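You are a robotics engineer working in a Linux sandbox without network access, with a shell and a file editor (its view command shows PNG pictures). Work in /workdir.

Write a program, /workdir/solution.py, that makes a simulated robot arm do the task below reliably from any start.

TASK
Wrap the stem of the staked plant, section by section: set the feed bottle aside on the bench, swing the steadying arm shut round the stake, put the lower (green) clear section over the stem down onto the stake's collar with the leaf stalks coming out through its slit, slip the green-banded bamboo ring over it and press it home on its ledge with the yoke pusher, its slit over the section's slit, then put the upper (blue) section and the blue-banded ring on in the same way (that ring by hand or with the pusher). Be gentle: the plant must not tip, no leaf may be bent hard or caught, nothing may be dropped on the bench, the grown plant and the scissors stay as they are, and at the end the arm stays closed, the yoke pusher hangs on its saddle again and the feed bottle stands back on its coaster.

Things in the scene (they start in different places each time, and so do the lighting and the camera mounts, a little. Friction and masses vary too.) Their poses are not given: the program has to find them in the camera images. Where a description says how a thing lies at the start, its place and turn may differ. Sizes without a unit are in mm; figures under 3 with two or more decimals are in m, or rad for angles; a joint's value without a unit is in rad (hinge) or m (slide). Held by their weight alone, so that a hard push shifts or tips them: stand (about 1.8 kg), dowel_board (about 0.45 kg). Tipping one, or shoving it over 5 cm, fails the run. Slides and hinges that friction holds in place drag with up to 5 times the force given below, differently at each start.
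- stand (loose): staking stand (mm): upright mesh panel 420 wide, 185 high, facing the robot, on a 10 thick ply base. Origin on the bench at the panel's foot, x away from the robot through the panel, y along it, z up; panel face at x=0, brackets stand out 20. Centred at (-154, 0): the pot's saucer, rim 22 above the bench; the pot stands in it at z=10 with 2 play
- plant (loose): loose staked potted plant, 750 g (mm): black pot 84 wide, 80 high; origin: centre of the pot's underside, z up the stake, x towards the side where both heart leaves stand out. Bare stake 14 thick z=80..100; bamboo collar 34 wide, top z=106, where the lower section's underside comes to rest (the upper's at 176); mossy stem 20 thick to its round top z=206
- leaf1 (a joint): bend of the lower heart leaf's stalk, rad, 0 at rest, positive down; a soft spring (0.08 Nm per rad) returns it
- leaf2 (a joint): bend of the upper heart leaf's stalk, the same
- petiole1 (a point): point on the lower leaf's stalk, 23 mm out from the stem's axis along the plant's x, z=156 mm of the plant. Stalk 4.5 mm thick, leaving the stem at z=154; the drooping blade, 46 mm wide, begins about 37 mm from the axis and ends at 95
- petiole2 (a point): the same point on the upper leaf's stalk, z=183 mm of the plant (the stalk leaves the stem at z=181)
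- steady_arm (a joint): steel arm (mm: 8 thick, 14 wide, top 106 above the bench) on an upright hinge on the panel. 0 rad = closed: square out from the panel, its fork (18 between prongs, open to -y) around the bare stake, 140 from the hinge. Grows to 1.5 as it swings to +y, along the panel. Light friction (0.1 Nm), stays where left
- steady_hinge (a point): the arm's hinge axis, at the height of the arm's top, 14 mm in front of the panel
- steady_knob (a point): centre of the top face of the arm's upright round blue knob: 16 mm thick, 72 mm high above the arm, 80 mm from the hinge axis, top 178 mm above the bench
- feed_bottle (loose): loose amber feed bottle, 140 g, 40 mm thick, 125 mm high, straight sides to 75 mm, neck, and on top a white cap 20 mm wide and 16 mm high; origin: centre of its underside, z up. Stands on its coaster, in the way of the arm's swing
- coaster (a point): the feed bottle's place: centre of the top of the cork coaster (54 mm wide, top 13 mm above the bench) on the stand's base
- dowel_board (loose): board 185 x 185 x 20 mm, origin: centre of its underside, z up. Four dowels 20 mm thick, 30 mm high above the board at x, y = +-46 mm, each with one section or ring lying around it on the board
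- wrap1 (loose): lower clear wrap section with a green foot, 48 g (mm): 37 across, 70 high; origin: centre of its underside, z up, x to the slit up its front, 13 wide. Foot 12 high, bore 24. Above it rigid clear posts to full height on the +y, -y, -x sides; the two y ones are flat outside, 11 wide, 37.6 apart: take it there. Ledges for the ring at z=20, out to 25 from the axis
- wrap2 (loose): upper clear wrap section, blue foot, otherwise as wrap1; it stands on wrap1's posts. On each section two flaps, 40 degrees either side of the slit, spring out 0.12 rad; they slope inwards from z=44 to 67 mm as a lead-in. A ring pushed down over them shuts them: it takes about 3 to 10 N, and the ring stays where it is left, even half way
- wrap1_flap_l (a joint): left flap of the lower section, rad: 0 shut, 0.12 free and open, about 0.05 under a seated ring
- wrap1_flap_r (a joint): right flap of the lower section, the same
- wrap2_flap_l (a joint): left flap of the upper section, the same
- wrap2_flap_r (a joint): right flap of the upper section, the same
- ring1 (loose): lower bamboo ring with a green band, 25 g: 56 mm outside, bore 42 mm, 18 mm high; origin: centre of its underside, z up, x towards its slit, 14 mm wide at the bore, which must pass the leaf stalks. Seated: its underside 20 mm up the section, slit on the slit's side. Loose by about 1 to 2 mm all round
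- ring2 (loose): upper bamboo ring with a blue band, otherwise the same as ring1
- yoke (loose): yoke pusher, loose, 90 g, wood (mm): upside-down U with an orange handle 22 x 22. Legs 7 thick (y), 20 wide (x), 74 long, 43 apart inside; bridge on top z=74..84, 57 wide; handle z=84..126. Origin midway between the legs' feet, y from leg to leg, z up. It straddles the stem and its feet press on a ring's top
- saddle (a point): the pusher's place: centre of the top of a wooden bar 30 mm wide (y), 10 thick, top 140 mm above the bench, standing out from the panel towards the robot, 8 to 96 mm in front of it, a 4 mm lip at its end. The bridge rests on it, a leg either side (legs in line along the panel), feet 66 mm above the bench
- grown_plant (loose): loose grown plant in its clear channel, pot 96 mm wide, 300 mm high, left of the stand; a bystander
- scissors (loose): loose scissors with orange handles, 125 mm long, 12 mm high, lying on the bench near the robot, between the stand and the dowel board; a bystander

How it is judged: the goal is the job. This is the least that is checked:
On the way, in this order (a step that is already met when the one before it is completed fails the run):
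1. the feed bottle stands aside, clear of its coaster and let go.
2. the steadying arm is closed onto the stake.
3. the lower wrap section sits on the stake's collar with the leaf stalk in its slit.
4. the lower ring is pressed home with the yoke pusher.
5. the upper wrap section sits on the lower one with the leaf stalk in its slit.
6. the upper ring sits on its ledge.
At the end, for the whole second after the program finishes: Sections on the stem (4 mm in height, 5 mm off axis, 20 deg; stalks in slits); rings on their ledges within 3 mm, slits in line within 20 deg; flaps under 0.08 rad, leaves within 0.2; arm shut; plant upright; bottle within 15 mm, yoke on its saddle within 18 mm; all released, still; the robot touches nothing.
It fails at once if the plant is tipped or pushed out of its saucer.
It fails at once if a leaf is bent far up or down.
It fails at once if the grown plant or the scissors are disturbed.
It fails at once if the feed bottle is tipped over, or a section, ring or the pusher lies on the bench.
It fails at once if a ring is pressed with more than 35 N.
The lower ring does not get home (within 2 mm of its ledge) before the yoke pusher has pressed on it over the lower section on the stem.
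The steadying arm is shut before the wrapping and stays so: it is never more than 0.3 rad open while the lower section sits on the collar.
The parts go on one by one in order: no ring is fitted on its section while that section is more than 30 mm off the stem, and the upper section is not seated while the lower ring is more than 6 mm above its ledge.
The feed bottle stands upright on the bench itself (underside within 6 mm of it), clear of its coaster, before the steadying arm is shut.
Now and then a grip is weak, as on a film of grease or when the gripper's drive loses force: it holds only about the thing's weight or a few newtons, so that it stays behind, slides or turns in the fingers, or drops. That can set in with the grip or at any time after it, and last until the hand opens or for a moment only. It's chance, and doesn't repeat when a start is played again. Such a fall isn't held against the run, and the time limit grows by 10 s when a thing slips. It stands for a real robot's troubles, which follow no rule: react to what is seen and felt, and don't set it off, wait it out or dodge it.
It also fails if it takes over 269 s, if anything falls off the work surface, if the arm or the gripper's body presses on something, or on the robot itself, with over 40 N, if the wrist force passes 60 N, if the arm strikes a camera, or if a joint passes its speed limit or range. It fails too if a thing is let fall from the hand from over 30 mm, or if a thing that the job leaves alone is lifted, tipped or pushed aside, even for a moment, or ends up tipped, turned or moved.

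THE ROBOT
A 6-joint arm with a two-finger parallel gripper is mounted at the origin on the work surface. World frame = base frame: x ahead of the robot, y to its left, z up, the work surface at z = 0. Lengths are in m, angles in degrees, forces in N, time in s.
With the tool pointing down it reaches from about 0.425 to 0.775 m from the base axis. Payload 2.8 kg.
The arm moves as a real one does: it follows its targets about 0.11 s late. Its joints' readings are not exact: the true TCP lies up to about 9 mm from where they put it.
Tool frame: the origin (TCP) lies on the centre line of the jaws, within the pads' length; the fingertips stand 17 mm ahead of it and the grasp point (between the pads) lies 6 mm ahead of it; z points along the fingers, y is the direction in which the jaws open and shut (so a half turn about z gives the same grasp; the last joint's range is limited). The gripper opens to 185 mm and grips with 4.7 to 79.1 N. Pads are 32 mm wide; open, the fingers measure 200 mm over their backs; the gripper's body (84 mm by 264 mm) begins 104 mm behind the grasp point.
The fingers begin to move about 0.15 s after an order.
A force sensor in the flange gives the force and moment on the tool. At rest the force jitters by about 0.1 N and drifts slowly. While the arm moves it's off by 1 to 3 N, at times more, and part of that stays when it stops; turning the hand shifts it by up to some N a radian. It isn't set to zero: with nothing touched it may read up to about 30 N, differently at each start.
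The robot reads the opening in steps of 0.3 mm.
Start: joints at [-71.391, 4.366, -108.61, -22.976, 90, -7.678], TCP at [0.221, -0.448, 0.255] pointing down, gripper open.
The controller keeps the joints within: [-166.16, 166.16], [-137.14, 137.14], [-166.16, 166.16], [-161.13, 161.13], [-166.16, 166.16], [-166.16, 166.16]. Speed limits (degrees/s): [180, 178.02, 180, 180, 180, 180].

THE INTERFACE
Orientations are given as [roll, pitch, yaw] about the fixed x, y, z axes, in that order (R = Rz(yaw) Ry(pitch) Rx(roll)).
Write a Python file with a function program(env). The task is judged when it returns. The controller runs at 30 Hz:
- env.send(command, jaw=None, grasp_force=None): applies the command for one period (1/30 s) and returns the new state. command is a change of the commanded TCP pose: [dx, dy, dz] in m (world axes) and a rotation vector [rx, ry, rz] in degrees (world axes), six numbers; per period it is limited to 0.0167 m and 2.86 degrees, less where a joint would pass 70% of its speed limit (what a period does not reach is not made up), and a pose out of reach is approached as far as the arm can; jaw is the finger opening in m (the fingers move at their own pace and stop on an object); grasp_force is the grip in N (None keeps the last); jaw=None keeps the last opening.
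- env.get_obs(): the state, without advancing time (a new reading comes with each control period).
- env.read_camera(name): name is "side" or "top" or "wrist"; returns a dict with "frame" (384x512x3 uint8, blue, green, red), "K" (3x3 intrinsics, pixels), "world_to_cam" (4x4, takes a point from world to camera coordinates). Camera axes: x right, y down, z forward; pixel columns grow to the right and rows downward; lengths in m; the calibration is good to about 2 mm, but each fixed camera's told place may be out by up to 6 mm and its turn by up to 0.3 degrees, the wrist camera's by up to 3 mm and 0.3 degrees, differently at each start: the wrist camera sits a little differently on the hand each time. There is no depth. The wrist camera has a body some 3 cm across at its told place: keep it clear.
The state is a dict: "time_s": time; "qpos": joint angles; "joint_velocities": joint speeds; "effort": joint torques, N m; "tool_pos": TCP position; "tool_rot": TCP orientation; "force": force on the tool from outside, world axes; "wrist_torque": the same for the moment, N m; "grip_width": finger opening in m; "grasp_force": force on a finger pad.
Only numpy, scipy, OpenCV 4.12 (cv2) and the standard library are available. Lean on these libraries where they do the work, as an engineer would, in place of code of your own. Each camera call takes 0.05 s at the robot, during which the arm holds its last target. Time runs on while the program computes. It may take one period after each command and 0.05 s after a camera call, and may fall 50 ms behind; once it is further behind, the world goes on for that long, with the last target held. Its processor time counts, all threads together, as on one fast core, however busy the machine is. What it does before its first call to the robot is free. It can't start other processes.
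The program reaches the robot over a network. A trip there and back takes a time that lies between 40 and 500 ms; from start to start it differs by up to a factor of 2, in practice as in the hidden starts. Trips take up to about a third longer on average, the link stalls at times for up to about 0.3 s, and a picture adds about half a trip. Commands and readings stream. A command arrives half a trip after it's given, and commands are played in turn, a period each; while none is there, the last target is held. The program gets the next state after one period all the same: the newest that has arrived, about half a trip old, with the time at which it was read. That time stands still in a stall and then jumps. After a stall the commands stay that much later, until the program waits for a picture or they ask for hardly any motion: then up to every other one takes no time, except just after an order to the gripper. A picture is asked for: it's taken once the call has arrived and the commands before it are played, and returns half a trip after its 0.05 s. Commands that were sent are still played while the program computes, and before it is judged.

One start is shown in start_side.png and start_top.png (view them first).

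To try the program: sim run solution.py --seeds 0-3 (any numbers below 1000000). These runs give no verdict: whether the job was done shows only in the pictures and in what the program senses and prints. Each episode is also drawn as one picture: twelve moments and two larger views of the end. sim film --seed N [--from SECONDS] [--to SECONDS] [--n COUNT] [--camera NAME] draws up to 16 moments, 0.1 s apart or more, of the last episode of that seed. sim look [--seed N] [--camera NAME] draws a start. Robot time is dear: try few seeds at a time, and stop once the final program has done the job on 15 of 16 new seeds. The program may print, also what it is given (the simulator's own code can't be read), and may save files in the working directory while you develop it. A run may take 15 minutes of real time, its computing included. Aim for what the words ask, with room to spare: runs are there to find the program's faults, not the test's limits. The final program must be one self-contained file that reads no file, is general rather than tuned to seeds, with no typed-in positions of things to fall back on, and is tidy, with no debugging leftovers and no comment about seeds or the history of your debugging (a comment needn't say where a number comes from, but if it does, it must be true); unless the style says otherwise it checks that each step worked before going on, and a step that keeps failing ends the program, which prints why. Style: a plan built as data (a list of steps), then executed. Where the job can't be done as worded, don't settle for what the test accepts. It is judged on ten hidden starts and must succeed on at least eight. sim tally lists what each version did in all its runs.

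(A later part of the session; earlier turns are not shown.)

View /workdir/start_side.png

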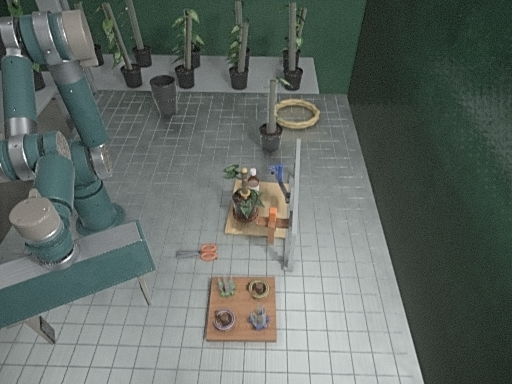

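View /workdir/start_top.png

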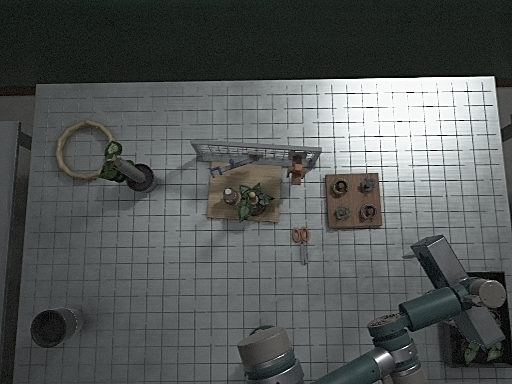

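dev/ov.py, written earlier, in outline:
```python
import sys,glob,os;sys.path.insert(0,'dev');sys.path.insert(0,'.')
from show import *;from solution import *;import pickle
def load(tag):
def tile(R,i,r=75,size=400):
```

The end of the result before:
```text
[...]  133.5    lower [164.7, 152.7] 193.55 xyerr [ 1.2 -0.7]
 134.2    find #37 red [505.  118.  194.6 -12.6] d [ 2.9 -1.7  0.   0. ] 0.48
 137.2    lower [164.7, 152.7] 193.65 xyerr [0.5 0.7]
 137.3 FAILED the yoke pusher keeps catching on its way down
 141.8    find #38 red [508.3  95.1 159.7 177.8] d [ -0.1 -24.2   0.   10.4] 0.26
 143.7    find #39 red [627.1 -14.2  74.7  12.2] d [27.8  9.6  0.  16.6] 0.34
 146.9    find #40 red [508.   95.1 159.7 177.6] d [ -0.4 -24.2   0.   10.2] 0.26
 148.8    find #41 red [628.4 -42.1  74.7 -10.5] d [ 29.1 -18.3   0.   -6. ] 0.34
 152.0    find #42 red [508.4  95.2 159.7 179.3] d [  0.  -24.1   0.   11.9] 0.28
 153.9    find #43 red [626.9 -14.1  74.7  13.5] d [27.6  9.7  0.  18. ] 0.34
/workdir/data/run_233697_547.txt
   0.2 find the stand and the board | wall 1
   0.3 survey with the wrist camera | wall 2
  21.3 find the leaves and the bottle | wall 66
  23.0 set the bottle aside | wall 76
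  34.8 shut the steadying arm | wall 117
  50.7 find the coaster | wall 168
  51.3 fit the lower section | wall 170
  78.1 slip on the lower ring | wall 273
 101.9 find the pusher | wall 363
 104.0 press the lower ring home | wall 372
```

```bash
cd /workdir && sed -n '/fit the lower/,/find the pusher/p' data/run_233697_547.txt | cut -c1-130; python3 dev/ov.py 233697 t 105.5 116.5 4; python3 dev/ov.py 233697 28 39 110
```

View /workdir/dev/m.png

```text
  51.3 fit the lower section | wall 170
  54.9    find #17 green [ 588.7 -300.    26.7 -134.6] d [-0.8 -0.4  0.  -3.3] 0.72
  57.7    find #18 green [ 588.8 -299.2   26.7 -136.7] d [ 0.1  0.7  0.  -2.1] 0.53
  57.7    take lower section [  0.8   0.  -60.5 180. ] 37.38
  58.6    find #19 green [ 588.3 -299.1   34.5  225.4] d [-0.3  0.1  0.   0. ] 0.53
  63.1    find #20 green [508.8 117.7 257.8 169.5] d [0.3 0.3 0.  0. ] 0.55
  70.3    lower [210.7, 131.7, 117.7] None xyerr [ 0.1 -0.6]
  72.7    find #21 green [509.5 118.8 124.7 164.5] d [ 0.8  1.5  0.  -4.9] 0.41
  76.8    press_with_fingers [509.5 118.8 194.7 164.5] 191.72
  78.1    find #22 green [508.4 119.4 121.7 167.4] d [-0.3  2.  -0.  -2.1] 0.41
  78.1 slip on the lower ring | wall 273
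  82.6    find #23 green band [ 495.4 -394.5   26.7  128. ] d [ 0.8  0.1 -0.   0.7] 1.04
  85.9    find #24 green band [ 495.8 -395.4   26.7  128.8] d [ 0.4 -0.9  0.   0.8] 0.80
  85.9    take lower ring [   0.9    0.   -18.9 -179.2] 55.90
  86.8    find #25 green band [ 494.8 -394.4   33.9 -231.2] d [ 0.3 -0.2 -0.   0. ] 0.79
  91.8    find #26 green band [ 507.6  118.8  246.3 -191.6] d [-0.  -0.2  0.   0. ] 0.91
  95.0    lower [197.7, 184.7] 190.32 xyerr [-1.8 -0. ]
  95.4    find #27 green band [ 507.6  119.4  194.3 -191.6] d [-0.2 -0.2  0.   0. ] 0.83
  97.2    lower [197.7, 184.7] 187.45 xyerr [-0.9 -0.5]
  99.6    lower [157.7] 174.78 xyerr [-0.5 -1. ]
 101.9    find #28 green band [510.1 115.1 141.7 153.9] d [  1.4  -2.3   0.  -15.6] 0.28
 101.9    find #28 green band [511.2 116.6 148.7 152.9] d [  2.5  -0.7   0.  -16.5] 0.30
 101.9    find #28 green band [512.6 116.7 155.7 151.5] d [  3.9  -0.6   0.  -18. ] 0.35
 101.9    find #28 green band [514.2 116.7 162.7 152.9] d [  5.5  -0.6  -0.  -16.6] 0.41
 101.9    find #28 green band [515.3 116.8 169.7 187.5] d [ 6.6 -0.6  0.  18. ] 0.53
 101.9    find #28 green band [516.5 116.7 176.7 167.1] d [ 7.8 -0.7  0.  -2.3] 0.67
 101.9    find #28 green band [516.3 116.7 183.7 164. ] d [ 7.6 -0.6  0.  -5.5] 0.58
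 101.9 find the pusher | wall 363
105.51 z234.1 e [-2.9  0.9  0.4] tr [-2.4  2.1 -1.1] F [0. 0. 0.] M [0. 0. 0.] w62.1 g0.0
105.64 z234.1 e [-2.1  1.3  0.4] tr [-2.4  2.1 -1.1] F [0.2 0.1 0.4] M [ 0.1 -0.2  0.1] w62.1 g0.0
106.08 z233.8 e [-1.7  0.2  0.1] tr [-2.4  2.1 -1.1] F [ 0.  -0.4  0.3] M [ 0.1 -0.4  0.1] w62.1 g0.0
106.21 z233.2 e [-2.1  0.9  7.5] tr [-2.   2.  -1.1] F [-0.4  0.5  0.2] M [ 0.2 -0.1  0. ] w60.8 g0.0
106.34 z229.6 e [-1.4  1.7 11.8] tr [-1.6  1.7 -1.1] F [ 0.8 -0.1  0.9] M [ 0.1 -0.3  0.3] w43.2 g0.0
106.46 z221.5 e [-1.8  1.7 11.8] tr [-1.2  1.3 -1.1] F [ 0.9 -0.1  0.4] M [ 0.  -0.2  0.2] w40.3 g0.0
106.61 z213.2 e [-1.4  1.7 11.5] tr [-0.9  1.  -1.1] F [-0.3  0.9  0.9] M [ 0.1 -0.3 -0.1] w40.0 g0.0
106.73 z206.1 e [-0.9  1.6 12.4] tr [-0.6  0.6 -1.1] F [0.2 1.  0.4] M [ 0.1 -0.3  0. ] w40.0 g0.0
106.87 z198.0 e [-0.6  1.6 12.3] tr [-0.5  0.3 -1.1] F [0.1 0.2 0.6] M [ 0.2 -0.3  0.1] w40.0 g0.0
107.02 z189.1 e [-0.4  1.5  4.9] tr [-0.4 -0.1 -1.1] F [-0.   0.  -0.5] M [ 0.2 -0.5  0. ] w40.0 g0.0
107.15 z184.1 e [-0.7  1.2  2.6] tr [-0.2 -0.4 -1.1] F [-0.4  0.1 -0.7] M [ 0.4 -0.3  0. ] w40.0 g0.0
107.28 z182.8 e [ 0.1 -0.   4. ] tr [-0.1 -0.5 -1.1] F [ 0.6 -0.   0.6] M [-0.  -0.4  0. ] w40.0 g0.0
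107.40 z180.4 e [ 0.1 -0.6  2.5] tr [-0.2 -0.5 -1.1] F [0.4 0.  0.1] M [ 0.1 -0.1  0. ] w40.0 g0.0
107.53 z177.9 e [-0.2 -0.9  0.4] tr [-0.2 -0.4 -1.1] F [0.4 0.9 0.3] M [ 0.3 -0.3  0.1] w40.0 g0.0
107.67 z177.4 e [-0.  -0.9 -0.2] tr [-0.2 -0.4 -1.1] F [0.2 0.1 0.7] M [-0.2 -0.1  0.2] w40.0 g0.0
107.81 z177.3 e [-0.  -0.9 -0.2] tr [-0.2 -0.3 -1.1] F [0.1 0.3 0.4] M [-0.  -0.2  0.2] w40.0 g0.0
107.94 z177.3 e [-0.  -0.9 -0.2] tr [-0.2 -0.1 -1.1] F [0.7 0.3 0.5] M [-0.1 -0.2  0.1] w40.0 g0.0
108.08 z177.3 e [-0.  -0.9 -0.2] tr [-0.2  0.1 -1. ] F [0.5 0.5 0.7] M [-0.  -0.1  0. ] w40.0 g0.0
108.22 z177.3 e [-0.  -0.9 -0.2] tr [-0.2  0.3 -1. ] F [0.3 0.2 0.6] M [-0.  -0.4  0.2] w40.0 g0.0
108.33 z177.3 e [-0.  -0.9 -0.2] tr [-0.2  0.5 -0.9] F [0.7 0.4 0.9] M [-0.  -0.1  0.2] w40.0 g0.0
108.47 z177.3 e [-0.  -0.9 -0.2] tr [-0.2  0.7 -0.9] F [ 0.5 -0.1  0.6] M [ 0.  -0.3  0.1] w40.0 g0.0
108.60 z177.3 e [-0.  -0.9 -0.2] tr [-0.2  0.9 -0.8] F [0.3 0.4 1. ] M [-0.1 -0.3  0.1] w40.0 g0.0
108.75 z177.3 e [-0.  -0.9 -0.2] tr [-0.2  1.1 -0.8] F [0.3 0.  0.6] M [ 0.2 -0.2  0.2] w40.0 g0.0
108.88 z177.3 e [ 0.  -0.4 -0.2] tr [-0.2  1.2 -0.7] F [-0.1 -0.1  0.7] M [ 0.1 -0.2  0.2] w40.0 g0.0
109.01 z177.3 e [ 0.   0.2 -0.2] tr [-0.2  1.2 -0.7] F [0.  0.7 0.2] M [ 0.2 -0.2 -0.1] w40.0 g0.0
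109.14 z177.3 e [ 0.   0.6 -0.2] tr [-0.2  1.2 -0.7] F [ 0.1  0.8 -0.2] M [ 0.1 -0.2  0.2] w32.5 g0.0
109.28 z177.3 e [ 0.   0.6 -0.2] tr [-0.2  1.2 -0.7] F [ 0.1  0.  -0.1] M [-0.  -0.3 -0.1] w21.8 g35.0
109.42 z177.3 e [ 0.   0.6 -0.7] tr [-0.2  1.2 -0.7] F [-0.1  0.1 -0.2] M [-0.2 -0.4 -0.1] w21.8 g35.0
109.53 z177.3 e [ 0.   0.6 -4.7] tr [-0.2  1.2 -0.7] F [0.6 0.1 0.3] M [-0.  -1.2 -0. ] w21.8 g35.0
109.66 z177.3 e [ -0.8   0.8 -12.5] tr [-0.2  1.2 -0.7] F [ 1.7 -0.1  3.7] M [-0.  -4.4  0.1] w21.8 g35.0
109.81 z180.9 e [ -2.7   1.1 -20.1] tr [-0.2  1.2 -0.7] F [-0.1  0.6 -2.1] M [ 0.1 -0.2  0. ] w21.8 g35.0
109.93 z192.0 e [ -1.2   0.8 -23.4] tr [-0.2  1.2 -0.7] F [-0.1 -0.2 -1.4] M [ 0.2 -0.6  0.3] w21.8 g35.0
110.08 z206.7 e [ -0.6   0.7 -25.5] tr [-0.2  1.2 -0.7] F [-0.5  0.4 -1.6] M [ 0.2 -0.2 -0.2] w21.8 g35.0
110.19 z220.0 e [ -0.6   0.7 -30.7] tr [-0.2  1.2 -0.7] F [ 0.7  0.3 -1.1] M [ 0.3 -0.4  0.1] w21.8 g35.0
110.34 z239.7 e [ -0.6   0.7 -30.5] tr [-0.2  1.2 -0.7] F [ 0.1 -0.1 -2.2] M [ 0.3 -0.4  0.1] w21.8 g35.0
110.48 z260.0 e [ -0.6   0.7 -29.9] tr [-0.2  1.2 -0.7] F [-0.2  1.  -0.7] M [ 0.2 -0.3 -0.1] w21.8 g35.0
110.62 z279.7 e [ -0.5   0.7 -29.3] tr [-0.2  1.2 -0.7] F [-0.1  0.9 -1.2] M [ 0.3 -0.6  0.1] w21.8 g35.0
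110.74 z298.1 e [ -0.4   0.7 -28.6] tr [-0.2  1.2 -0.7] F [-0.6  0.2 -2.1] M [ 0.3 -0.5 -0. ] w21.8 g35.0
110.87 z315.7 e [ -0.4   0.7 -26.7] tr [-0.2  1.2 -0.7] F [-0.2  0.4 -1. ] M [ 0.1 -0.5 -0.2] w21.8 g35.0
111.02 z334.7 e [ -0.3   0.7 -20.5] tr [-0.2  1.2 -0.7] F [ 0.1 -0.8 -0.8] M [ 0.3 -0.4 -0. ] w21.8 g35.0
111.12 z346.6 e [ -0.3   0.7 -18.2] tr [-0.2  1.2 -0.7] F [ 0.5  0.4 -0.7] M [ 0.4 -0.4  0.2] w21.8 g35.0
111.28 z359.8 e [ -0.2   0.7 -10.9] tr [-0.2  1.2 -0.7] F [ 0.6  0.8 -1.6] M [ 0.3 -0.4  0.1] w21.8 g35.0
111.42 z368.8 e [-0.1  0.6 -3.9] tr [-0.2  1.2 -0.7] F [ 0.5  0.5 -1.1] M [ 0.4 -0.4  0.1] w21.8 g35.0
111.54 z373.0 e [ 2.4 -3.9  0.2] tr [-0.2  1.2 -0.7] F [ 0.2  0.4 -1.1] M [ 0.2 -0.4 -0.1] w21.8 g35.0
111.68 z373.6 e [ 12.8 -21.7   0.9] tr [-0.2  1.2 -0.7] F [-0.  -0.3 -1.9] M [-1.1 -0.7 -0.1] w21.8 g35.0
111.81 z373.2 e [ 23.2 -40.8   0.5] tr [-0.2  1.2 -0.7] F [ 1.  -1.3 -1.2] M [-1.  -1.   0.1] w21.8 g35.0
111.92 z372.5 e [ 29.7 -53.5  -0.2] tr [-0.2  1.2 -0.7] F [ 0.4 -0.5 -1.7] M [-0.6 -0.7 -0.1] w21.8 g35.0
112.08 z373.2 e [ 25.3 -45.4   0.5] tr [-0.2  1.2 -0.7] F [ 0.2 -0.1 -0.4] M [ 0.1 -0.3 -0.1] w21.8 g35.0
112.21 z373.5 e [ 18.8 -34.    0.7] tr [-0.2  1.2 -0.7] F [ 0.5  0.5 -1.5] M [ 0.8  0.2 -0.3] w21.8 g35.0
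112.34 z373.6 e [  7.  -12.9   0.9] tr [-0.2  1.2 -0.7] F [ 0.7  1.3 -1.1] M [ 1.4  0.6 -0.2] w21.8 g35.0
112.47 z373.7 e [ 0.2 -0.2  0.9] tr [-0.2  1.2 -0.7] F [-0.6  0.4 -1. ] M [1.5 0.7 0. ] w21.8 g35.0
112.62 z373.2 e [-0.3  1.1  0.5] tr [-0.2  1.2 -0.7] F [ 0.5  0.3 -0.8] M [ 0.3 -0.1 -0.1] w21.8 g35.0
112.92 z373.0 e [-0.2  1.1  4. ] tr [-0.2  1.2 -0.7] F [ 0.2  0.2 -1. ] M [ 0.3 -0.  -0.1] w21.8 g35.0
113.07 z372.0 e [ 0.2  1.1 13.2] tr [-0.2  1.2 -0.7] F [ 0.   0.2 -0.2] M [ 0.1 -0.1 -0.1] w21.8 g35.0
113.22 z363.4 e [ 0.2  1.1 19. ] tr [-0.2  1.2 -0.7] F [ 0.3  0.8 -0.8] M [ 0.1  0.  -0.3] w21.8 g35.0
113.34 z351.4 e [-0.2  1.1 22.3] tr [-0.2  1.2 -0.7] F [ 1.1  0.7 -1. ] M [ 0.1 -0.2 -0.2] w21.8 g35.0
113.47 z337.4 e [-0.6  1.  21. ] tr [-0.2  1.2 -0.7] F [ 0.7 -0.5 -1.1] M [ 0.3  0.  -0.2] w21.8 g35.0
113.59 z324.6 e [-0.8  1.  15.4] tr [-0.2  1.2 -0.7] F [ 0.9  0.1 -1.2] M [ 0.3 -0.3 -0.2] w21.8 g35.0
113.75 z312.7 e [-0.9  1.   4.4] tr [-0.2  1.2 -0.7] F [-0.   0.6 -1.1] M [ 0.3 -0.1 -0.2] w21.8 g35.0
113.88 z309.9 e [-0.   1.   1.6] tr [-0.2  1.2 -0.7] F [-0.6 -1.5  4.9] M [-7.6  4.4 -0.1] w21.8 g35.0
114.01 z309.7 e [0.3 1.  1.5] tr [-0.2  1.1 -0.9] F [-1.  -1.5  5.3] M [-7.9  5.3 -0. ] w21.8 g35.0
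114.15 z309.4 e [0.4 0.7 1.1] tr [-0.3  0.9 -1.2] F [-0.9 -2.3  5.2] M [-8.3  4.3 -0.4] w21.8 g35.0
114.28 z309.2 e [0.4 0.5 0.9] tr [-0.4  0.7 -1.4] F [-1.2 -2.3  6.1] M [-8.4  5.  -0.2] w21.8 g35.0
114.41 z309.0 e [0.5 0.3 0.7] tr [-0.5  0.6 -1.6] F [-0.8 -2.1  6.3] M [-8.6  4.2 -0.2] w21.8 g35.0
114.55 z308.8 e [0.5 0.2 1.4] tr [-0.6  0.6 -1.7] F [-1.  -2.1  7.2] M [-8.9  4.5 -0.2] w21.8 g35.0
114.67 z308.7 e [0.6 0.1 2.8] tr [-0.7  0.6 -1.7] F [-1.4 -2.4  8.1] M [-9.9  5.1 -0.2] w21.8 g35.0
114.81 z308.0 e [0.8 0.  3.7] tr [-0.8  0.5 -1.7] F [-1.6 -2.7 12.1] M [-11.7   6.9  -0.2] w21.8 g35.1
114.93 z307.5 e [ 1.2 -0.   4.6] tr [-1.   0.5 -1.7] F [-2.6 -3.4 16.1] M [-13.7   9.4  -0.2] w21.8 g35.1
115.07 z307.0 e [ 1.6 -0.   4.7] tr [-1.3  0.5 -1.7] F [-2.7 -3.6 19.3] M [-15.4  10.   -0.2] w21.8 g35.1
115.22 z306.7 e [ 1.9 -0.  -1.7] tr [-1.5  0.5 -1.7] F [-3.8 -4.2 24.4] M [-16.4  12.7  -0.3] w21.8 g35.1
115.35 z306.5 e [ 1.4 -0.1 -1.9] tr [-1.5  0.5 -1.7] F [-2.3 -3.6 21.6] M [-16.3   8.2  -0.3] w21.8 g35.1
115.47 z306.8 e [ 0.5 -0.2 -2.1] tr [-1.5  0.5 -1.7] F [-0.2 -3.3 14.2] M [-13.2   0.6  -0.1] w21.8 g35.1
115.61 z306.9 e [ 0.4 -0.2 -3.9] tr [-1.5  0.5 -1.7] F [ 0.7 -3.1 14.2] M [-13.   -0.3  -0.1] w21.8 g35.1
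115.74 z307.2 e [-0.3 -0.3 -3.5] tr [-1.5  0.5 -1.7] F [ 0.5 -1.6  7.8] M [-8.7 -1.  -0.2] w21.8 g35.0
116.06 z307.3 e [ 1.  -0.6 -3.4] tr [-1.5  0.5 -1.7] F [ 0.2 -1.4  8.5] M [-8.5 -0.9 -0.4] w21.8 g35.0
116.18 z307.4 e [ 1.4 -0.7 -3.3] tr [-1.5  0.5 -1.7] F [ 0.3 -1.3  5.8] M [-7.6 -0.9 -0.1] w21.8 g35.0
116.32 z308.5 e [ 0.6 -0.7 -2.3] tr [-1.5  0.5 -1.7] F [0.4 0.1 1.7] M [-3.1 -0.8 -0.2] w21.8 g35.0
116.47 z309.1 e [-0.3 -0.8 -1.7] tr [-1.5  0.5 -1.7] F [ 0.3 -1.1  0.2] M [-1.7 -0.4 -0. ] w21.8 g35.0
```

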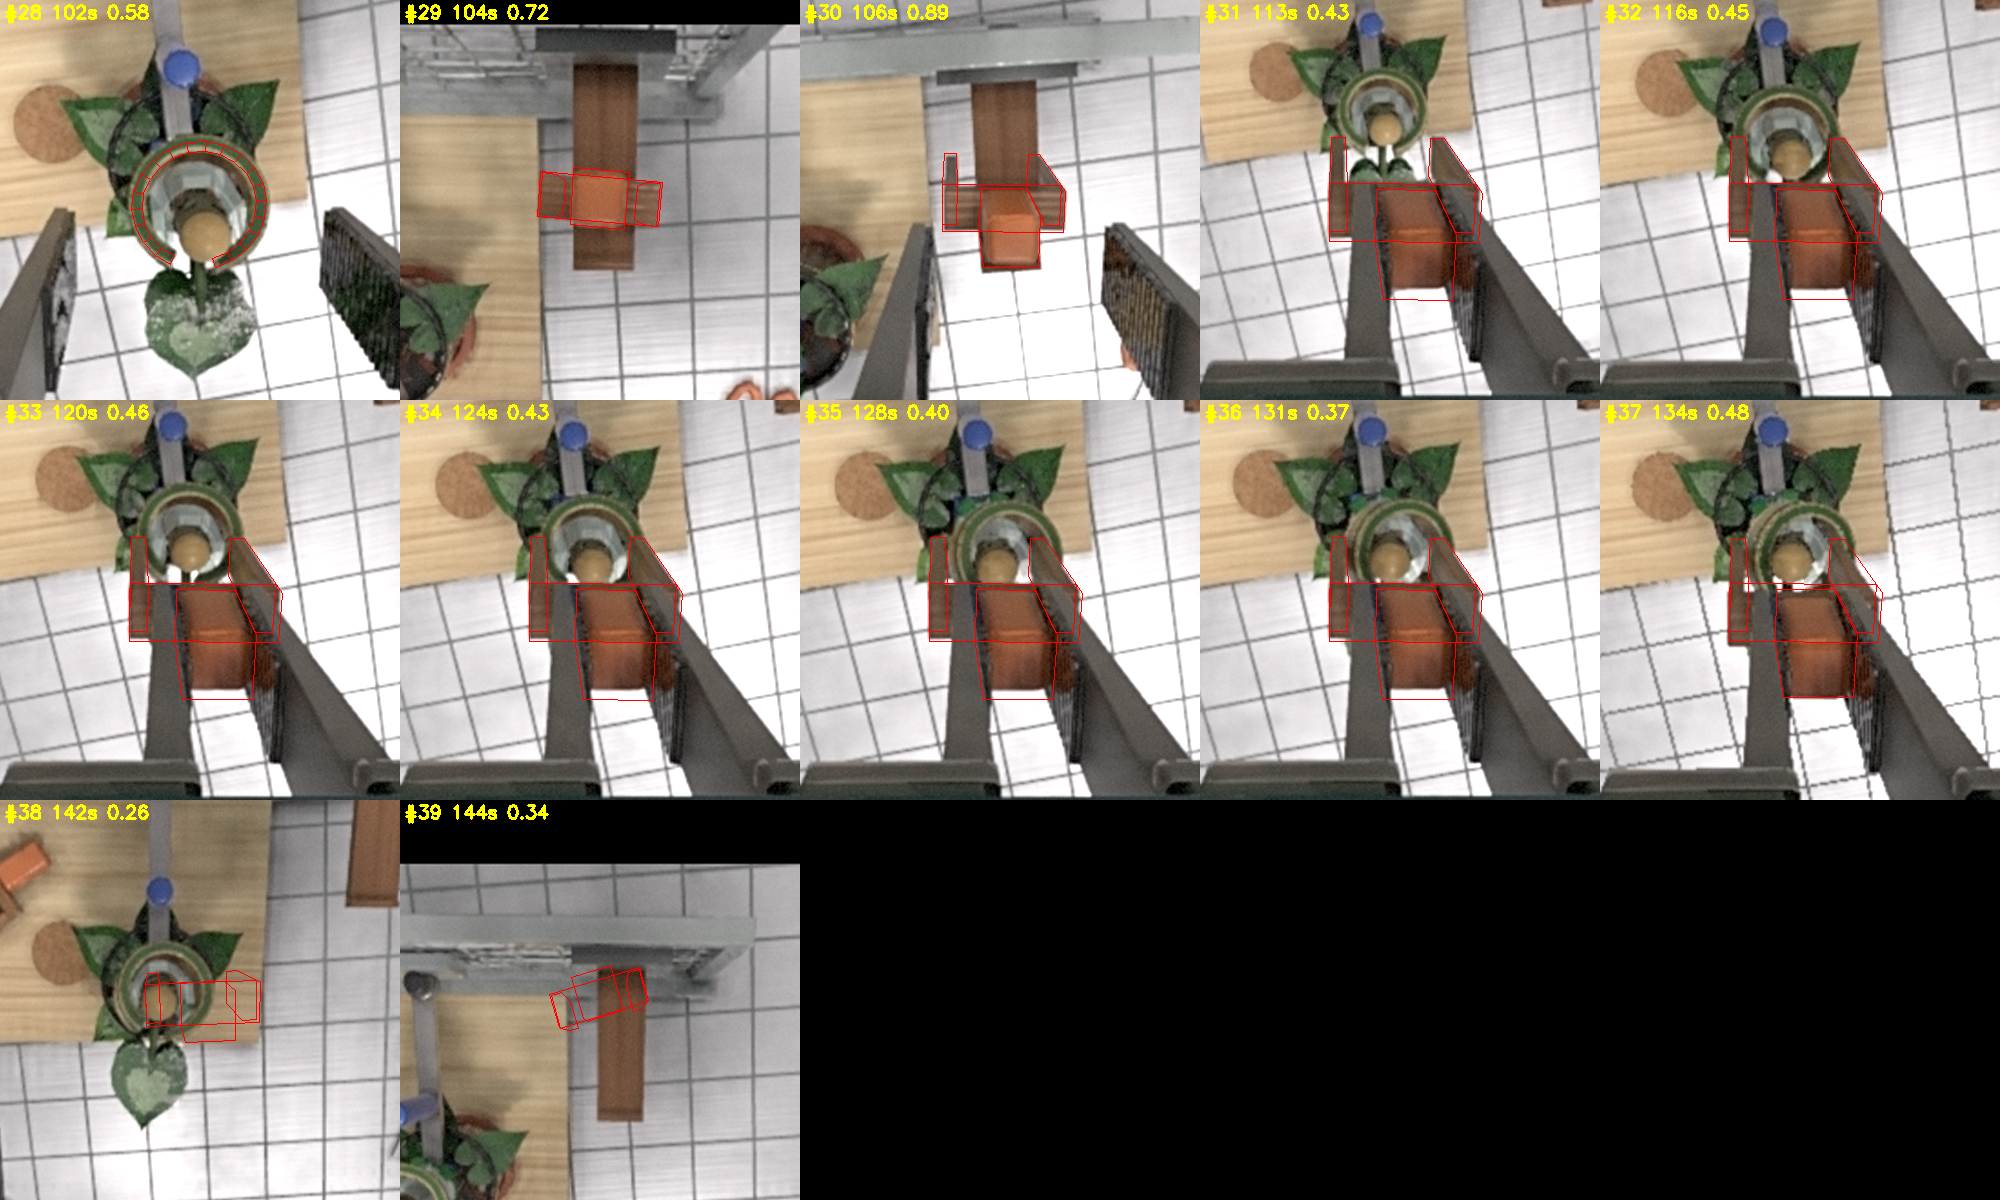

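```bash
cd /workdir && python3 dev/ov.py 233697 t 93.8 100.2 3; echo; python3 dev/ov.py 233697 t 64 71 6; python3 - <<'E'
import sys;sys.path.insert(0,'dev')
from ov import *
R=load('233697');Q=load('232602');R['finds']=[];Q['finds']=[]
def t(R,i,c=(285,215),r=55):
    im=np.clip(crop(R['shots'][i]['frame'],np.array(c,float),r,480/2/r)*1.25,0,255).astype(np.uint8);im=cv2.resize(im,(480,480));cv2.putText(im,str(i),(4,18),0,.6,(0,255,255),2);return im
grid([t(R,i) for i in (21,22,26,27,28)]+[t(R,35,(285,175)),t(R,38,(255,230))]+[t(Q,26)],4)
print('\n'.join(l for l in Q['log'] if 50<float(l[:6])<96))
E
sim film --seed 200 --from 93 --to 104 --n 12 --camera wrist
```

View /workdir/dev/m.png

```text
93.84 z223.7 e [-0.   0.   5.6] tr [-0.1  0.3 -0.4] F [0. 0. 0.] M [0. 0. 0.] w55.9 g15.0
93.93 z221.2 e [-0.  0.  5.] tr [-0.1  0.3 -0.4] F [-0.2  0.2 -0.1] M [0.  0.2 0.1] w55.9 g15.0
94.02 z218.8 e [-0.   0.1  3.9] tr [-0.1  0.3 -0.4] F [-0.3  0.2 -0.5] M [ 0.2  0.1 -0.1] w55.9 g15.0
94.13 z216.1 e [-0.3  0.1  2.4] tr [-0.1  0.3 -0.4] F [ 0.3 -0.  -1.1] M [0.1 0.  0. ] w55.9 g15.0
94.23 z215.2 e [-0.   0.1  2.7] tr [-0.1  0.3 -0.4] F [ 0.3  0.2 -1. ] M [ 0.1  0.  -0.1] w55.9 g15.0
94.33 z214.2 e [0.1 0.1 2.9] tr [-0.1  0.3 -0.4] F [-0.3  0.7 -0.6] M [ 0.1 -0.   0.1] w55.9 g15.0
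94.42 z213.1 e [0.1 0.1 2.9] tr [-0.1  0.2 -0.4] F [ 0.6 -0.  -0.3] M [ 0.1  0.2 -0. ] w55.9 g15.0
94.53 z211.7 e [0.  0.1 2.8] tr [-0.1  0.2 -0.4] F [ 0.3  0.4 -0.4] M [0.  0.1 0.2] w55.9 g15.0
94.64 z210.5 e [0.1 0.1 2.8] tr [-0.1  0.2 -0.4] F [ 0.3 -0.1  2.1] M [-1.1  1.1  0.1] w55.9 g15.0
94.73 z210.1 e [ 0.6  0.2 -1.6] tr [-0.1  0.2 -0.4] F [-1.1 -1.   5.6] M [-3.9  3.8 -0.1] w55.9 g15.0
94.83 z208.4 e [ 0.   0.1 -3.3] tr [-0.1  0.2 -0.4] F [-0.2  0.2 -0. ] M [ 0.  -0.2  0.1] w55.9 g15.0
94.89 z208.1 e [-0.2  0.1 -3.6] tr [-0.1  0.2 -0.4] F [1.  0.1 1.3] M [-0.1 -0.7 -0.1] w55.9 g15.0
95.02 z207.6 e [-1.8 -0.  -4.5] tr [-0.1  0.2 -0.4] F [-0.4  0.  -0.5] M [ 0.  -0.2 -0. ] w55.9 g15.0
95.13 z209.2 e [-1.1  0.  -4. ] tr [-0.1  0.2 -0.4] F [-0.2  0.2 -1.3] M [-0.2 -0.1 -0.1] w55.9 g15.0
95.23 z210.6 e [-0.8  0.  -2.5] tr [-0.1  0.2 -0.4] F [ 0.3  0.2 -1.7] M [-0.2 -0.2 -0.2] w55.9 g15.0
95.33 z212.5 e [-0.3  0.1 -0.7] tr [-0.1  0.2 -0.4] F [ 0.1  0.4 -1.1] M [ 0.1 -0.1  0. ] w55.9 g15.0
95.64 z213.3 e [-0.6  0.2  0.1] tr [-0.1  0.2 -0.4] F [-0.  -0.1 -0.9] M [ 0.3 -0.1 -0.1] w55.9 g15.0
95.73 z213.4 e [-2.1  0.5  0.2] tr [-0.1  0.2 -0.4] F [ 0.3  0.1 -1.2] M [0.2 0.1 0.1] w55.9 g15.0
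95.83 z214.4 e [-1.2  0.6  1.2] tr [-0.1  0.2 -0.4] F [-0.4 -0.  -1.7] M [ 0.2  0.1 -0.1] w55.9 g15.0
95.92 z215.8 e [0.1 0.5 2.7] tr [-0.1  0.2 -0.4] F [ 0.5 -0.1 -1.4] M [ 0.5 -0.3  0. ] w55.9 g15.0
96.03 z215.7 e [0.3 0.3 2.5] tr [-0.1  0.1 -0.6] F [ 0.4  0.2 -1.3] M [0.4 0.  0.1] w55.9 g15.0
96.13 z214.9 e [0.2 0.1 1.7] tr [-0.2  0.1 -1. ] F [ 0.1  0.6 -1.5] M [ 0.4  0.1 -0.1] w55.9 g15.0
96.22 z214.3 e [ 0.2 -0.   1.5] tr [-0.2  0.1 -1.1] F [ 0.5  0.3 -1.3] M [0.4 0.2 0.1] w55.9 g15.0
96.34 z213.7 e [ 0.1 -0.2  2.1] tr [-0.2  0.1 -1.1] F [ 0.2  0.3 -1.1] M [ 0.3  0.  -0.1] w55.9 g15.0
96.44 z213.1 e [ 0.1 -0.2  2.7] tr [-0.3  0.1 -1.1] F [-0.8  0.4 -1. ] M [ 0.2  0.4 -0.2] w55.9 g15.0
96.54 z213.0 e [ 1.1 -0.1  3.8] tr [-0.3  0.2 -1.1] F [-0.  -0.4 -0.6] M [ 0.3 -0.3 -0.1] w55.9 g15.0
96.64 z211.2 e [ 0.7 -0.2  3.2] tr [-0.5  0.2 -1.1] F [-0.2  0.2 -0.6] M [-0.   0.1 -0. ] w55.9 g15.0
96.72 z209.6 e [ 0.2 -0.2  2.8] tr [-0.6  0.2 -1.1] F [-0.2  0.5 -0.8] M [-0.3  0.2 -0.1] w55.9 g15.0
96.84 z207.9 e [-0.2 -0.3  2.3] tr [-0.6  0.3 -1.1] F [-0.4 -0.2  0. ] M [-0.9  0.5  0. ] w55.9 g15.0
96.93 z207.3 e [ 0.1 -0.3  2.9] tr [-0.6  0.3 -1.1] F [-0.6 -0.1  4.9] M [-1.7  3.4  0. ] w55.9 g15.0
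97.03 z206.6 e [ 0.4 -0.3 -2.2] tr [-0.6  0.3 -1.1] F [-1.3 -0.8  6.4] M [-2.5  4.1 -0.1] w55.9 g15.0
97.13 z206.1 e [ 0.4 -0.4 -2.7] tr [-0.6  0.3 -1.1] F [-0.3 -0.8  6.5] M [-2.3  2.5  0.1] w55.9 g15.0
97.24 z204.9 e [-0.9 -0.5 -3.9] tr [-0.6  0.3 -1.1] F [-0.6 -0.2  6.8] M [-2.9  2.8 -0. ] w55.9 g15.0
97.33 z204.7 e [-1.2 -0.5 -3.1] tr [-0.4  0.4 -1.1] F [-0.6 -0.8  6.9] M [-2.9  2.5 -0.2] w55.9 g15.0
97.43 z204.6 e [-1.3 -0.5 -2.1] tr [-0.2  0.5 -1.1] F [-0.9 -1.1  6.6] M [-2.8  2.5  0. ] w55.9 g15.0
97.54 z204.6 e [-1.3 -0.5 -1.1] tr [-0.   0.6 -1.1] F [-0.8 -0.9  6.8] M [-2.8  2.7 -0. ] w55.9 g15.0
97.63 z204.8 e [-1.1 -0.5  0. ] tr [ 0.2  0.6 -1.1] F [-0.6 -0.9  5.2] M [-2.3  2.4  0. ] w55.9 g15.0
97.74 z205.1 e [-0.2 -0.4  1.7] tr [ 0.3  0.7 -1.1] F [-0.7 -0.5  4.7] M [-2.2  2.   0.1] w55.9 g15.0
97.83 z205.0 e [ 0.6 -0.4  2.9] tr [ 0.3  0.8 -1.1] F [-0.5 -1.1  6.5] M [-3.3  2.8  0.1] w55.9 g15.0
97.92 z204.5 e [ 1.4 -0.3  3.5] tr [ 0.2  0.8 -1.1] F [-1.3 -1.6  6.2] M [-4.4  5.7 -0. ] w55.9 g15.0
98.04 z203.1 e [ 1.6 -0.4  3.3] tr [-0.1  0.9 -1.1] F [-0.3 -1.4  6.4] M [-4.1  2.9  0.1] w55.9 g15.0
98.13 z202.1 e [ 1.5 -0.4  3.3] tr [-0.3  0.9 -1.1] F [-0.4 -1.5  6.4] M [-4.2  2.5  0.1] w55.9 g15.0
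98.23 z201.1 e [ 1.4 -0.4  3.3] tr [-0.6  1.  -1.1] F [-0.3 -1.6  7.2] M [-4.6  2.4  0.1] w56.2 g15.0
98.34 z200.0 e [ 1.2 -0.4  3.3] tr [-0.8  1.1 -1.1] F [ 0.2 -0.8  7. ] M [-4.4  2.2  0. ] w56.2 g15.0
98.42 z199.1 e [ 1.  -0.4  3.5] tr [-0.9  1.1 -1.1] F [ 0.1 -1.2  7.2] M [-4.9  2.3  0.2] w56.2 g15.0
98.53 z198.0 e [ 0.8 -0.5  3.3] tr [-1.1  1.2 -1.1] F [-0.2 -1.2  7.3] M [-4.9  2.2 -0. ] w56.2 g15.0
98.64 z196.9 e [ 0.7 -0.5  3.2] tr [-1.2  1.3 -1.1] F [-0.1 -1.   7. ] M [-5.1  1.5  0. ] w56.2 g15.1
98.74 z196.1 e [ 0.7 -0.6  3.3] tr [-1.3  1.4 -1.1] F [-0.1 -2.2  6.2] M [-5.8  0.4  0.1] w56.2 g15.0
98.84 z195.2 e [ 0.8 -0.7  3.5] tr [-1.4  1.5 -1.1] F [ 0.9 -2.4  8.4] M [-6.8 -0.9  0.4] w56.2 g15.0
98.93 z194.8 e [ 1.  -0.7  3.7] tr [-1.6  1.6 -1.1] F [ 0.1 -3.   9.9] M [-7.8 -0.1 -0. ] w56.2 g15.0
99.03 z194.3 e [ 1.3 -0.8  3.6] tr [-1.7  1.7 -1.1] F [ 0.3 -2.7 11.8] M [-8.1 -0.7  0. ] w56.2 g15.0
99.12 z193.9 e [ 1.5 -0.8  3.5] tr [-1.9  1.8 -1.1] F [ 0.9 -3.4 12.8] M [-9.2 -1.4  0.3] w56.2 g15.0
99.23 z193.7 e [ 1.5 -0.8  3.6] tr [-2.2  2.  -1.1] F [ 0.7 -3.3 13.3] M [-9.3 -1.8  0. ] w56.2 g15.0
99.32 z193.7 e [ 1.5 -0.9 -1.5] tr [-2.4  2.1 -1.1] F [ 0.8 -3.  14.2] M [-9.6 -1.9 -0.2] w56.2 g15.0
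99.43 z193.5 e [ 1.5 -0.9 -1.7] tr [-2.4  2.1 -1.1] F [ 1.7 -3.4 15.2] M [-9.6 -3.1  0. ] w56.2 g15.0
99.53 z193.4 e [ 0.4 -0.9 -1.8] tr [-2.4  2.1 -1.1] F [ 3.  -2.5 13.3] M [-5.9 -6.3  0.2] w56.2 g15.0
99.62 z193.7 e [-0.5 -1.  -1.5] tr [-2.4  2.1 -1.1] F [ 3.  -0.9 10.8] M [-3.4 -6.9  0. ] w56.2 g15.0
99.73 z193.6 e [-0.7 -1.  -1.5] tr [-2.4  2.1 -1.1] F [ 2.7 -1.2 11.4] M [-3.5 -7.1  0.2] w56.2 g15.0
99.83 z193.7 e [-0.7 -1.  -1.5] tr [-2.4  2.1 -1.1] F [ 3.  -1.1 11.2] M [-3.5 -7.1  0.3] w56.2 g15.0
99.93 z193.6 e [-0.7 -1.  -1.5] tr [-2.4  2.1 -1.1] F [ 3.2 -1.1 11.7] M [-3.5 -7.1  0.2] w56.2 g15.0
100.03 z193.6 e [-0.7 -1.  -1.6] tr [-2.4  2.1 -1.1] F [ 2.9 -0.9 11.3] M [-3.5 -7.2  0.2] w56.2 g15.0
100.12 z192.5 e [-1.9 -1.1 -2.6] tr [-2.4  2.1 -1.1] F [0.2 0.9 0.3] M [0.5 0.2 0. ] w62.4 g0.0

64.01 z293.0 e [-0.2  0.2  0.3] tr [-0.1  0.6 -0.4] F [0. 0. 0.] M [0. 0. 0.] w37.4 g21.8
64.21 z293.6 e [0.4 0.2 3.6] tr [-0.   0.5 -0.4] F [0.2 0.1 0.7] M [-0.2 -0.   0. ] w37.4 g21.8
64.41 z290.8 e [0.3 0.2 3.7] tr [-0.2  0.4 -0.4] F [ 0.4 -0.6  0.2] M [-0.2  0.2 -0. ] w37.4 g21.8
64.62 z287.4 e [-0.1  0.2  3.1] tr [-0.2  0.3 -0.4] F [ 0.1 -1.  -0.2] M [-0.1  0.1  0.2] w37.4 g21.8
64.80 z284.8 e [-0.1  0.2  3.3] tr [-0.2  0.3 -0.4] F [ 0.7 -0.5 -0.2] M [-0.1  0.2  0.2] w37.4 g21.8
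65.02 z281.7 e [-0.1  0.2  3. ] tr [-0.2  0.2 -0.4] F [-0.  -0.3  0.5] M [-0.3  0.1 -0.2] w37.4 g21.8
65.22 z278.9 e [-0.1  0.2  3. ] tr [-0.1  0.2 -0.4] F [ 0.2 -0.9  0.2] M [-0.1  0.2 -0.1] w37.4 g21.8
65.42 z276.1 e [-0.1  0.2  3. ] tr [-0.1  0.1 -0.4] F [ 0.1 -0.1  0.2] M [-0.1  0.1  0.1] w37.4 g21.8
65.62 z273.4 e [-0.1  0.2  3.6] tr [-0.1  0.  -0.4] F [ 0.  -0.4  0.1] M [-0.2  0.3  0.2] w37.4 g21.8
65.81 z270.5 e [ 0.2 -0.1  6.2] tr [-0.1  0.  -0.4] F [ 0.6 -0.8  0.2] M [-0.3  0.1 -0. ] w37.4 g21.8
66.02 z264.4 e [ 0.  -0.4  5.7] tr [-0.1  0.1 -0.4] F [-0.  -0.7  0.1] M [-0.3  0.1  0.1] w37.4 g21.8
66.20 z259.3 e [ 0.  -0.4  6.3] tr [-0.1  0.2 -0.4] F [ 0.3 -1.3  0.7] M [-0.2  0.2  0.2] w37.4 g21.8
66.41 z253.5 e [ 0.1 -0.4  6.1] tr [-0.1  0.4 -0.4] F [ 0.5 -0.8  0.5] M [-0.3  0.1  0. ] w37.4 g21.8
66.61 z247.9 e [ 0.1 -0.4  6.1] tr [-0.2  0.5 -0.4] F [ 0.3 -0.1  0.1] M [-0.2  0.   0.2] w37.4 g21.8
66.81 z242.3 e [ 0.1 -0.4  6.1] tr [-0.2  0.6 -0.4] F [-0.2 -0.9  0.6] M [-0.3  0.1  0.1] w37.4 g21.8
67.00 z237.0 e [ 0.1 -0.4  6.3] tr [-0.2  0.8 -0.4] F [-0.3 -0.9  0.8] M [-0.4  0.2  0.3] w37.4 g21.8
67.22 z230.9 e [ 0.1 -0.4  5.8] tr [-0.3  0.9 -0.4] F [-0.1  0.   0.1] M [-0.3  0.1  0.1] w37.4 g21.8
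67.41 z225.5 e [ 0.1 -0.4  6.1] tr [-0.3  1.1 -0.4] F [-0.4 -0.2 -0.2] M [-0.2  0.1  0.1] w37.4 g21.8
67.61 z219.9 e [-0.1  0.3  6.1] tr [-0.3  1.1 -0.4] F [-0.2 -1.1 -0.1] M [-0.1  0.1  0.1] w37.4 g21.8
67.81 z214.3 e [-0.1  0.6  6.1] tr [-0.3  0.9 -0.4] F [ 0.2 -0.3  0.9] M [-0.2  0.2  0.1] w37.4 g21.8
68.00 z209.0 e [-0.1  0.6  6.3] tr [-0.2  0.7 -0.4] F [-0.5 -0.6  0.4] M [-0.3  0.3  0.2] w37.4 g21.8
68.19 z203.6 e [-0.1  0.6  6.5] tr [-0.2  0.5 -0.4] F [ 0.4 -1.   0.2] M [-0.3  0.2  0.3] w37.4 g21.8
68.42 z197.3 e [-0.1  0.6  5.8] tr [-0.1  0.3 -0.4] F [ 0.6 -0.5  0.7] M [-0.4  0.1  0.1] w37.4 g21.8
68.61 z192.1 e [-0.3  0.6  1.8] tr [-0.1  0.1 -0.4] F [-0.7 -0.5 -0. ] M [-0.   0.2 -0.1] w37.4 g21.8
68.82 z190.7 e [-0.   0.6  2.1] tr [ 0.  -0.  -0.4] F [ 0.1 -0.7  0.1] M [-0.2  0.1  0. ] w37.4 g21.8
69.02 z189.0 e [-0.   0.5  2. ] tr [ 0.  -0.2 -0.4] F [-0.5 -0.4  0.5] M [-0.3  0.2 -0. ] w37.4 g21.8
69.19 z187.6 e [ 0.1 -0.3  2.1] tr [ 0.  -0.3 -0.4] F [ 0.4 -0.5  0.4] M [-0.3  0.1  0.2] w37.4 g21.8
69.42 z185.8 e [ 0.1 -0.6  1.9] tr [-0.  -0.1 -0.4] F [-0.4 -0.8  0.6] M [-0.3  0.1  0.1] w37.4 g21.8
69.60 z184.3 e [ 0.1 -0.6  2.1] tr [-0.1  0.1 -0.4] F [ 0.8 -0.   0.5] M [-0.3  0.2  0.1] w37.4 g21.8
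69.81 z182.6 e [ 0.1 -0.6  2. ] tr [-0.1  0.2 -0.4] F [ 0.7 -0.2  0.1] M [-0.1  0.2  0.3] w37.4 g21.8
70.02 z181.4 e [ 0.5 -0.6  2.4] tr [-0.2  0.4 -0.4] F [-0.2 -0.8  2.7] M [-1.9  0.8 -0.1] w37.4 g21.9
70.22 z179.6 e [ 0.3 -0.6  1.9] tr [-0.3  0.6 -0.4] F [ 0.2 -0.7  2.9] M [-0.6  0.1  0.1] w37.4 g21.9
70.41 z178.1 e [ 0.1 -0.6  1. ] tr [-0.4  0.7 -0.4] F [0.7 0.1 3.4] M [ 0.7 -0.3  0. ] w37.4 g21.9
70.61 z177.5 e [-0.1 -0.5  0.4] tr [-0.4  0.7 -0.4] F [-0.1 -0.6  2.9] M [-1.6 -0.8 -0.1] w37.4 g21.9
70.81 z177.5 e [-0.2  0.   0.3] tr [-0.4  0.7 -0.4] F [ 0.2 -1.1  1.6] M [-0.9 -0.1  0.1] w37.7 g0.6
  50.7    find #15 wood [660.  105.2   8.7  -4.5] d [-3.  -0.2  0.   0. ] 0.80
  50.7    track_stand [661.3 105.    8.7  -4.5]
  50.7    look_at_stand [661.3 105.    8.7  -4.5] [-153.4    0.1  206. ] leaves 169.97
  50.7    find #15 blue [648.9 104.8   8.7  -7. ] d [ 1.5 -1.2  0.  -2.5] 0.29
  50.7    find #15 blue [646.9 102.8   8.7  -7. ] d [-2. -2.  0.  0.] 0.65
  50.7    find_knob [-94.2   0.2   0. ] 80.18 swing 0.17
  50.7 find the coaster
  51.4    find #16 wood [660.  105.3   8.7  -4.5] d [-1.4  0.3  0.   0. ] 0.80
  51.4    track_stand [661.7 105.2   8.7  -4.4]
  51.4    look_at_stand [661.7 105.2   8.7  -4.4] [-153.6    0.2  206. ] leaves 170.04
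  51.4    find #16 cork [532.5 195.2  21.7  -4.4] d [-2.7 -5.  -0.   0. ] 0.71
  51.4 fit the lower section
  55.1    find #17 green [ 588.7 -300.    26.7 -134.7] d [-0.8 -0.5  0.  -3.4] 0.71
  57.9    find #18 green [ 588.9 -299.2   26.7 -135.4] d [ 0.2  0.8  0.  -0.7] 0.53
  57.9    take lower section [  0.8   0.  -60.5 180. ] 37.38
  58.7    find #19 green [ 588.3 -298.9   34.5  225.3] d [-0.4  0.3  0.   0. ] 0.52
  63.4    find #20 green [508.9 117.3 258.  170. ] d [0.3 0.5 0.  0. ] 0.52
  70.5    lower [210.7, 131.7, 117.7] 121.53 xyerr [0.3 0.7]
  72.7    find #21 green [508.8 119.4 121.5 166.3] d [ 0.3  2.1  0.  -3.8] 0.42
  72.7 slip on the lower ring
  77.2    find #22 green band [ 495.4 -394.5   26.7  128.6] d [0.8 0.1 0.  1.3] 1.04
  80.6    find #23 green band [ 496.  -395.3   26.7  128.6] d [ 0.6 -0.9  0.  -0. ] 0.80
  80.6    take lower ring [  1.   0. -19. 180.] 55.90
  81.4    find #24 green band [ 495.1 -394.4   34.   128.5] d [ 0.4 -0.2 -0.   0. ] 0.78
  86.4    find #25 green band [508.2 119.  246.3 168.1] d [-0.  -0.2  0.   0. ] 0.90
  90.2    lower [197.5, 184.5] None xyerr [-1.5 -0.3]
  92.7    lower [157.5] None xyerr [-0.5  0.4]
  95.4    find #26 green band [504.3 118.5 141.5 165.7] d [-4.2  1.2  0.  -4.3] 0.47
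  95.4    find #26 green band [505.8 118.6 148.5 166. ] d [-2.8  1.4  0.  -4. ] 0.63
  95.4    find #26 green band [507.5 118.9 155.5 165.5] d [-1.1  1.6  0.  -4.6] 0.77
  95.4    find #26 green band [509.4 119.1 162.5 166.1] d [ 0.9  1.9  0.  -4. ] 0.78
  95.4    find #26 green band [511.4 119.3 169.5 165.3] d [ 2.8  2.1  0.  -4.8] 0.62
  95.4    find #26 green band [513.  119.5 176.5 164.3] d [ 4.4  2.2  0.  -5.7] 0.38
  95.4    find #26 green band [515.2 122.9 183.5 154.1] d [  6.7   5.6   0.  -16. ] 0.29
  95.4 find the pusher
picture: /workdir/pics/part_0_200.png
```

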